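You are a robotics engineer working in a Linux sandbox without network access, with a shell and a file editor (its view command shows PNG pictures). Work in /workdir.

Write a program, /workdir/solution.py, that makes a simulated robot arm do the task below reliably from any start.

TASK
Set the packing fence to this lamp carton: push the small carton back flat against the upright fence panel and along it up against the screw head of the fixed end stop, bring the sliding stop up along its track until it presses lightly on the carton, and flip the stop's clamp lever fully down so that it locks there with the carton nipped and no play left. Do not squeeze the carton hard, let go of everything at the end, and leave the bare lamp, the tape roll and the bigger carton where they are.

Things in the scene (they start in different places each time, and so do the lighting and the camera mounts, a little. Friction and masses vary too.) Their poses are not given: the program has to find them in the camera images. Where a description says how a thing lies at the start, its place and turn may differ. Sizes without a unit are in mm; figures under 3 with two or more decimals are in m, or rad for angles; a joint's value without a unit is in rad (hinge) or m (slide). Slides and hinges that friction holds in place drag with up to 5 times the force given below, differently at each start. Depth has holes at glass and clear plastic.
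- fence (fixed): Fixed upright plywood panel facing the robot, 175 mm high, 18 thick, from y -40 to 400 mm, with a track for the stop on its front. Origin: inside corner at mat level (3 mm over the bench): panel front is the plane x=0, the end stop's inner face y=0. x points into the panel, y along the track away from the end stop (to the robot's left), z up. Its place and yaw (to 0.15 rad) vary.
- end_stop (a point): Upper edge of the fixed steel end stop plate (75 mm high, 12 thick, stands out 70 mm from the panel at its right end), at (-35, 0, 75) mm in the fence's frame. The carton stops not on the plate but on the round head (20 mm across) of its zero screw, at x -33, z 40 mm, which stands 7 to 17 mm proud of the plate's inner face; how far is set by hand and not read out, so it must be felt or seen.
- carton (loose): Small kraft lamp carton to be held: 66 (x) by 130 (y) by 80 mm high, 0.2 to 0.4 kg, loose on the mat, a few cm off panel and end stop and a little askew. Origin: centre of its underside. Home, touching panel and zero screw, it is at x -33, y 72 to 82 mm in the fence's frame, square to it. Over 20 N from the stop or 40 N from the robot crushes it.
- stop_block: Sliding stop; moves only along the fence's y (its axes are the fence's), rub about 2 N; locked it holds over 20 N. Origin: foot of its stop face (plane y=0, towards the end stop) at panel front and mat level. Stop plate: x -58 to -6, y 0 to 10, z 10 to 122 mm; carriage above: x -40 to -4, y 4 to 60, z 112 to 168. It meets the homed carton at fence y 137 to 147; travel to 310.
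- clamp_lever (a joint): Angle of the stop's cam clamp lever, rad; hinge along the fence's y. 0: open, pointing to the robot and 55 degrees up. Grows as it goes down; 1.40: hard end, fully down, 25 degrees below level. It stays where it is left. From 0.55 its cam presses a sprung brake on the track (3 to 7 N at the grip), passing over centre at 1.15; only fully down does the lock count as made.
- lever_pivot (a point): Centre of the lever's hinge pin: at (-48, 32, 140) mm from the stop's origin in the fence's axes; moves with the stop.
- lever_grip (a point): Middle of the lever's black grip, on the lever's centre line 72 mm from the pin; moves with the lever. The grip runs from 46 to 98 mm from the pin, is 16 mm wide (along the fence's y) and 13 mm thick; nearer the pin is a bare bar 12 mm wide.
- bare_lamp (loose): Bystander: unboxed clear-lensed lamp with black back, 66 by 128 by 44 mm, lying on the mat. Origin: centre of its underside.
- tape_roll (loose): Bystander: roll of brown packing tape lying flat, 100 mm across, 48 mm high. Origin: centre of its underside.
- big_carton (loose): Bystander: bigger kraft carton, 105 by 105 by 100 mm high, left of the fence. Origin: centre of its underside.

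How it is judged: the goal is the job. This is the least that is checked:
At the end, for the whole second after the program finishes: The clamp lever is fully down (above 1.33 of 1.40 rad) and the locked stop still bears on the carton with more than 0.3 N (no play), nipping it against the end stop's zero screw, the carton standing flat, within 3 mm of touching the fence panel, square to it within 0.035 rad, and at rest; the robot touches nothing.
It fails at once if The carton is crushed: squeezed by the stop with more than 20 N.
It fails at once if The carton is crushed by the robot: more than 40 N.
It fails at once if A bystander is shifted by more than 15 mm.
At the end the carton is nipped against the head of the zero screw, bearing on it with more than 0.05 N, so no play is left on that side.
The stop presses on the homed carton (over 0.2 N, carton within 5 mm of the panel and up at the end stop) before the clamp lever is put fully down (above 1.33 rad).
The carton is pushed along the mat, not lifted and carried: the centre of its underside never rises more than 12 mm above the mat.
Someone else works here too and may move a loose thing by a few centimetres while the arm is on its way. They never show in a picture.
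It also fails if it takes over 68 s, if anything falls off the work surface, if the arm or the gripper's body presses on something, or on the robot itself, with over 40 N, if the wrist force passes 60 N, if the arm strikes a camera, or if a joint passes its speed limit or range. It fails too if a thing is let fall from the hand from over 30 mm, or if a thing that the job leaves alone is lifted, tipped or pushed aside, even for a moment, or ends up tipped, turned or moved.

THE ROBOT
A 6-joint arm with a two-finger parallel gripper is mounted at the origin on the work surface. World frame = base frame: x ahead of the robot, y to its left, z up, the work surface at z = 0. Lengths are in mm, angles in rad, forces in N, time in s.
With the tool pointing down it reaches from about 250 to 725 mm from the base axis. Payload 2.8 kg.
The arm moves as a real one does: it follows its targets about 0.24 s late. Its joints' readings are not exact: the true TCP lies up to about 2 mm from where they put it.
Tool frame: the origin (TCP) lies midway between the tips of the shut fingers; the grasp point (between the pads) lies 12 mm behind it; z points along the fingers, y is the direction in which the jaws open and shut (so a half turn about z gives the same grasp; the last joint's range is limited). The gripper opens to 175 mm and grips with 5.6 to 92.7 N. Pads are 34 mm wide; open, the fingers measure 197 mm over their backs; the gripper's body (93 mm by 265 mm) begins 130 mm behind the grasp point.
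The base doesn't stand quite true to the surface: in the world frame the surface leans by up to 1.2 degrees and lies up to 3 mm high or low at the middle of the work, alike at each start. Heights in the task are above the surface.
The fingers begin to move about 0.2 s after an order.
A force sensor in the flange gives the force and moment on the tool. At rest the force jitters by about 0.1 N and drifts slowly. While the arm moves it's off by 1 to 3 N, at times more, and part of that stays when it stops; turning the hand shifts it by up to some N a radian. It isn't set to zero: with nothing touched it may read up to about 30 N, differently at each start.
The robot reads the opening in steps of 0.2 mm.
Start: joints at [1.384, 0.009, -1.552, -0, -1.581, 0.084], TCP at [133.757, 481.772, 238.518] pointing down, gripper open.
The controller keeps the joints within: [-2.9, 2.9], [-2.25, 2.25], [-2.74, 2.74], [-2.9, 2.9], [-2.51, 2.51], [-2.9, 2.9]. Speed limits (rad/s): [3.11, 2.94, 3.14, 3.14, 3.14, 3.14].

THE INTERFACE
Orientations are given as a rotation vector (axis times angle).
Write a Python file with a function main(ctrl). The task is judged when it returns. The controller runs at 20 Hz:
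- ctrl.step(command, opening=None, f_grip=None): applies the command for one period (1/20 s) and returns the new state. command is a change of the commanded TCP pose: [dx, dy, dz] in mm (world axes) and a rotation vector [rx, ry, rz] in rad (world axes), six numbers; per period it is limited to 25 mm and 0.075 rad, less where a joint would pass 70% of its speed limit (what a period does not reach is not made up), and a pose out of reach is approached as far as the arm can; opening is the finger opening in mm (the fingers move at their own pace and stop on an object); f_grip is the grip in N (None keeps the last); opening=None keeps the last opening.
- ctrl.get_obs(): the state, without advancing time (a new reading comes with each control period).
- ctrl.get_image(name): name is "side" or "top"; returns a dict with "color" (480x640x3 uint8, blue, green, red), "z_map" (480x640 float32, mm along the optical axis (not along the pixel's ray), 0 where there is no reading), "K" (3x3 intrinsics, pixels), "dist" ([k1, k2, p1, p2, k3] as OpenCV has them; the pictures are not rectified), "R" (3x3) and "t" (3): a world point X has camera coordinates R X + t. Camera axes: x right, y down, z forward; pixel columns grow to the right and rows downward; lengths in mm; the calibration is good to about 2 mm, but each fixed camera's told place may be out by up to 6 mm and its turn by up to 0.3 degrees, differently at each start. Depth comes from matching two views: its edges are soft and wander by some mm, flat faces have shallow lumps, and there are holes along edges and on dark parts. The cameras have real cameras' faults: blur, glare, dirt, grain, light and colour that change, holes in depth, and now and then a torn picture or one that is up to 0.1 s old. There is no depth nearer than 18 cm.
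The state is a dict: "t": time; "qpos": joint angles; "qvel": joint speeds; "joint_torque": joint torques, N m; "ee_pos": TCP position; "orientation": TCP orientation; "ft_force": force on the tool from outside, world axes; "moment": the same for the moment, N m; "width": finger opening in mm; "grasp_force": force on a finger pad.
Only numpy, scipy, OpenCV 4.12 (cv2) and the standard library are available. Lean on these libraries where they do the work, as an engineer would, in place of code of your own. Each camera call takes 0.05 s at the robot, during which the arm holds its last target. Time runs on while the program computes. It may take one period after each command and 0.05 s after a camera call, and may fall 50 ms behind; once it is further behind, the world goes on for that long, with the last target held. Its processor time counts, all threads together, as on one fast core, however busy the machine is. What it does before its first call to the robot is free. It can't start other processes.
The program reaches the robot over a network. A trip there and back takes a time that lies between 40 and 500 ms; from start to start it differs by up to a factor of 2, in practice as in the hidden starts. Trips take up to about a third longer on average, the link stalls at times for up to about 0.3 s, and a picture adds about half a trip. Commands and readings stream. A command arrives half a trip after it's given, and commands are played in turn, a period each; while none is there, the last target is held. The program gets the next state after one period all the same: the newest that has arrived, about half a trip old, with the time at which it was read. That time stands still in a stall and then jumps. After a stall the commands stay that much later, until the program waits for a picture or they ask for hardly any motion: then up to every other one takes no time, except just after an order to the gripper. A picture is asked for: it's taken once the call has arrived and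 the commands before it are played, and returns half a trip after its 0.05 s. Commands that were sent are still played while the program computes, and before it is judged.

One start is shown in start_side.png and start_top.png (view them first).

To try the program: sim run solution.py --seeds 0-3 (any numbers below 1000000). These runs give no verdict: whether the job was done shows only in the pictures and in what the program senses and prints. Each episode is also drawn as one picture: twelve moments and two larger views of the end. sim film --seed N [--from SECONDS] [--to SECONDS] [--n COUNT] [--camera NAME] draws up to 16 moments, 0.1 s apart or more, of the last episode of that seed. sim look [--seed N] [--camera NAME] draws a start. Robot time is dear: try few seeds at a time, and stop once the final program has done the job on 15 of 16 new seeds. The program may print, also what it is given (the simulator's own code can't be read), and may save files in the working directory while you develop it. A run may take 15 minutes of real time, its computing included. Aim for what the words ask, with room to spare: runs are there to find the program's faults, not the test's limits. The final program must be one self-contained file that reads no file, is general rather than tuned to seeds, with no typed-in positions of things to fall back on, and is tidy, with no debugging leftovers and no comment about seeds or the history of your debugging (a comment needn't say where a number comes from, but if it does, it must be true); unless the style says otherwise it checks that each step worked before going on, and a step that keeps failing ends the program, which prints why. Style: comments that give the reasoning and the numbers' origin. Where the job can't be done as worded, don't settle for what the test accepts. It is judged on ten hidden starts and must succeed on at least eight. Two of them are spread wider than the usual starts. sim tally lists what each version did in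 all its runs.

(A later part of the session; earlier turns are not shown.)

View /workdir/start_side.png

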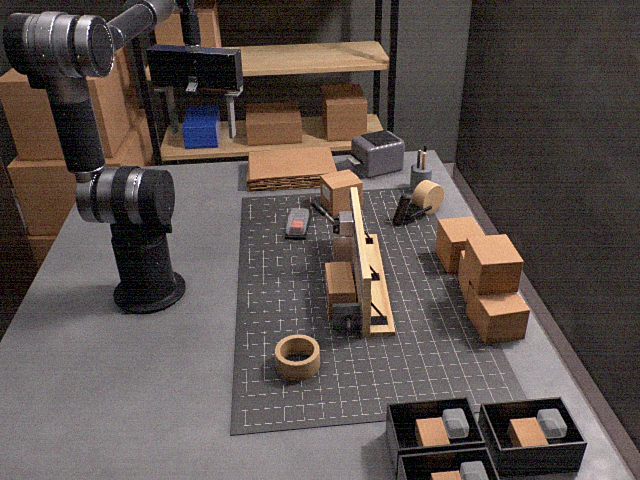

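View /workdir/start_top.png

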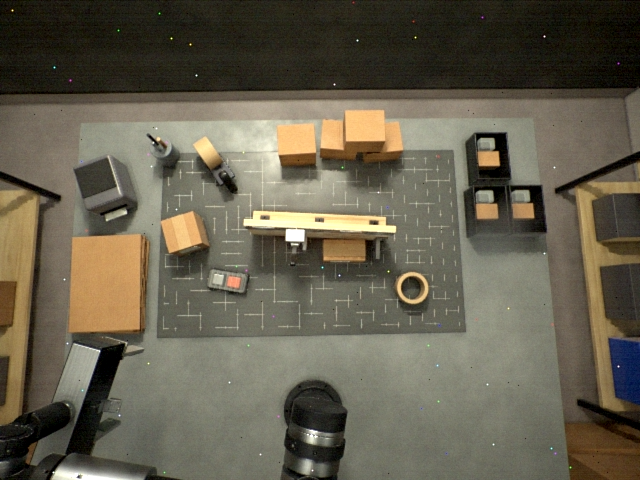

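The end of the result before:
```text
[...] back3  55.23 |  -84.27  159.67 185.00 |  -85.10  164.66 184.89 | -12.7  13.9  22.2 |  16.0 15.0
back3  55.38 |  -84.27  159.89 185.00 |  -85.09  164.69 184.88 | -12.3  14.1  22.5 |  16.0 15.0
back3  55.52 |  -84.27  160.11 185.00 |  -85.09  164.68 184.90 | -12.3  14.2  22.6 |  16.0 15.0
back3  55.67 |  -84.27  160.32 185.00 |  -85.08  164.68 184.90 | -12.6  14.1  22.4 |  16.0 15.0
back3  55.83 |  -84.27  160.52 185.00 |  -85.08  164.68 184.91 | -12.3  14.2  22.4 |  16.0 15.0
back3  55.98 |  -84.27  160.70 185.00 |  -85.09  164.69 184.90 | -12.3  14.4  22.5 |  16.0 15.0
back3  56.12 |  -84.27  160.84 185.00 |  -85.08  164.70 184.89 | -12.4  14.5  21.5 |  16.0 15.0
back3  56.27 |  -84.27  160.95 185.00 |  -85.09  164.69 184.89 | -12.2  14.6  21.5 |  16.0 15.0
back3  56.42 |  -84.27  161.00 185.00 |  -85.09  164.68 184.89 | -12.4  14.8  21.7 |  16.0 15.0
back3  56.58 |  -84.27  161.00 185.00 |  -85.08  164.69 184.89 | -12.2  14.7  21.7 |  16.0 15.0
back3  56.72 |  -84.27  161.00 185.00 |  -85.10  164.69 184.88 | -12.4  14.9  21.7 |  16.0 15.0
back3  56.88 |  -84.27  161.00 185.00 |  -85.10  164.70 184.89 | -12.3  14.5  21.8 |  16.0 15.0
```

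View /workdir/pics/film_5_1.png

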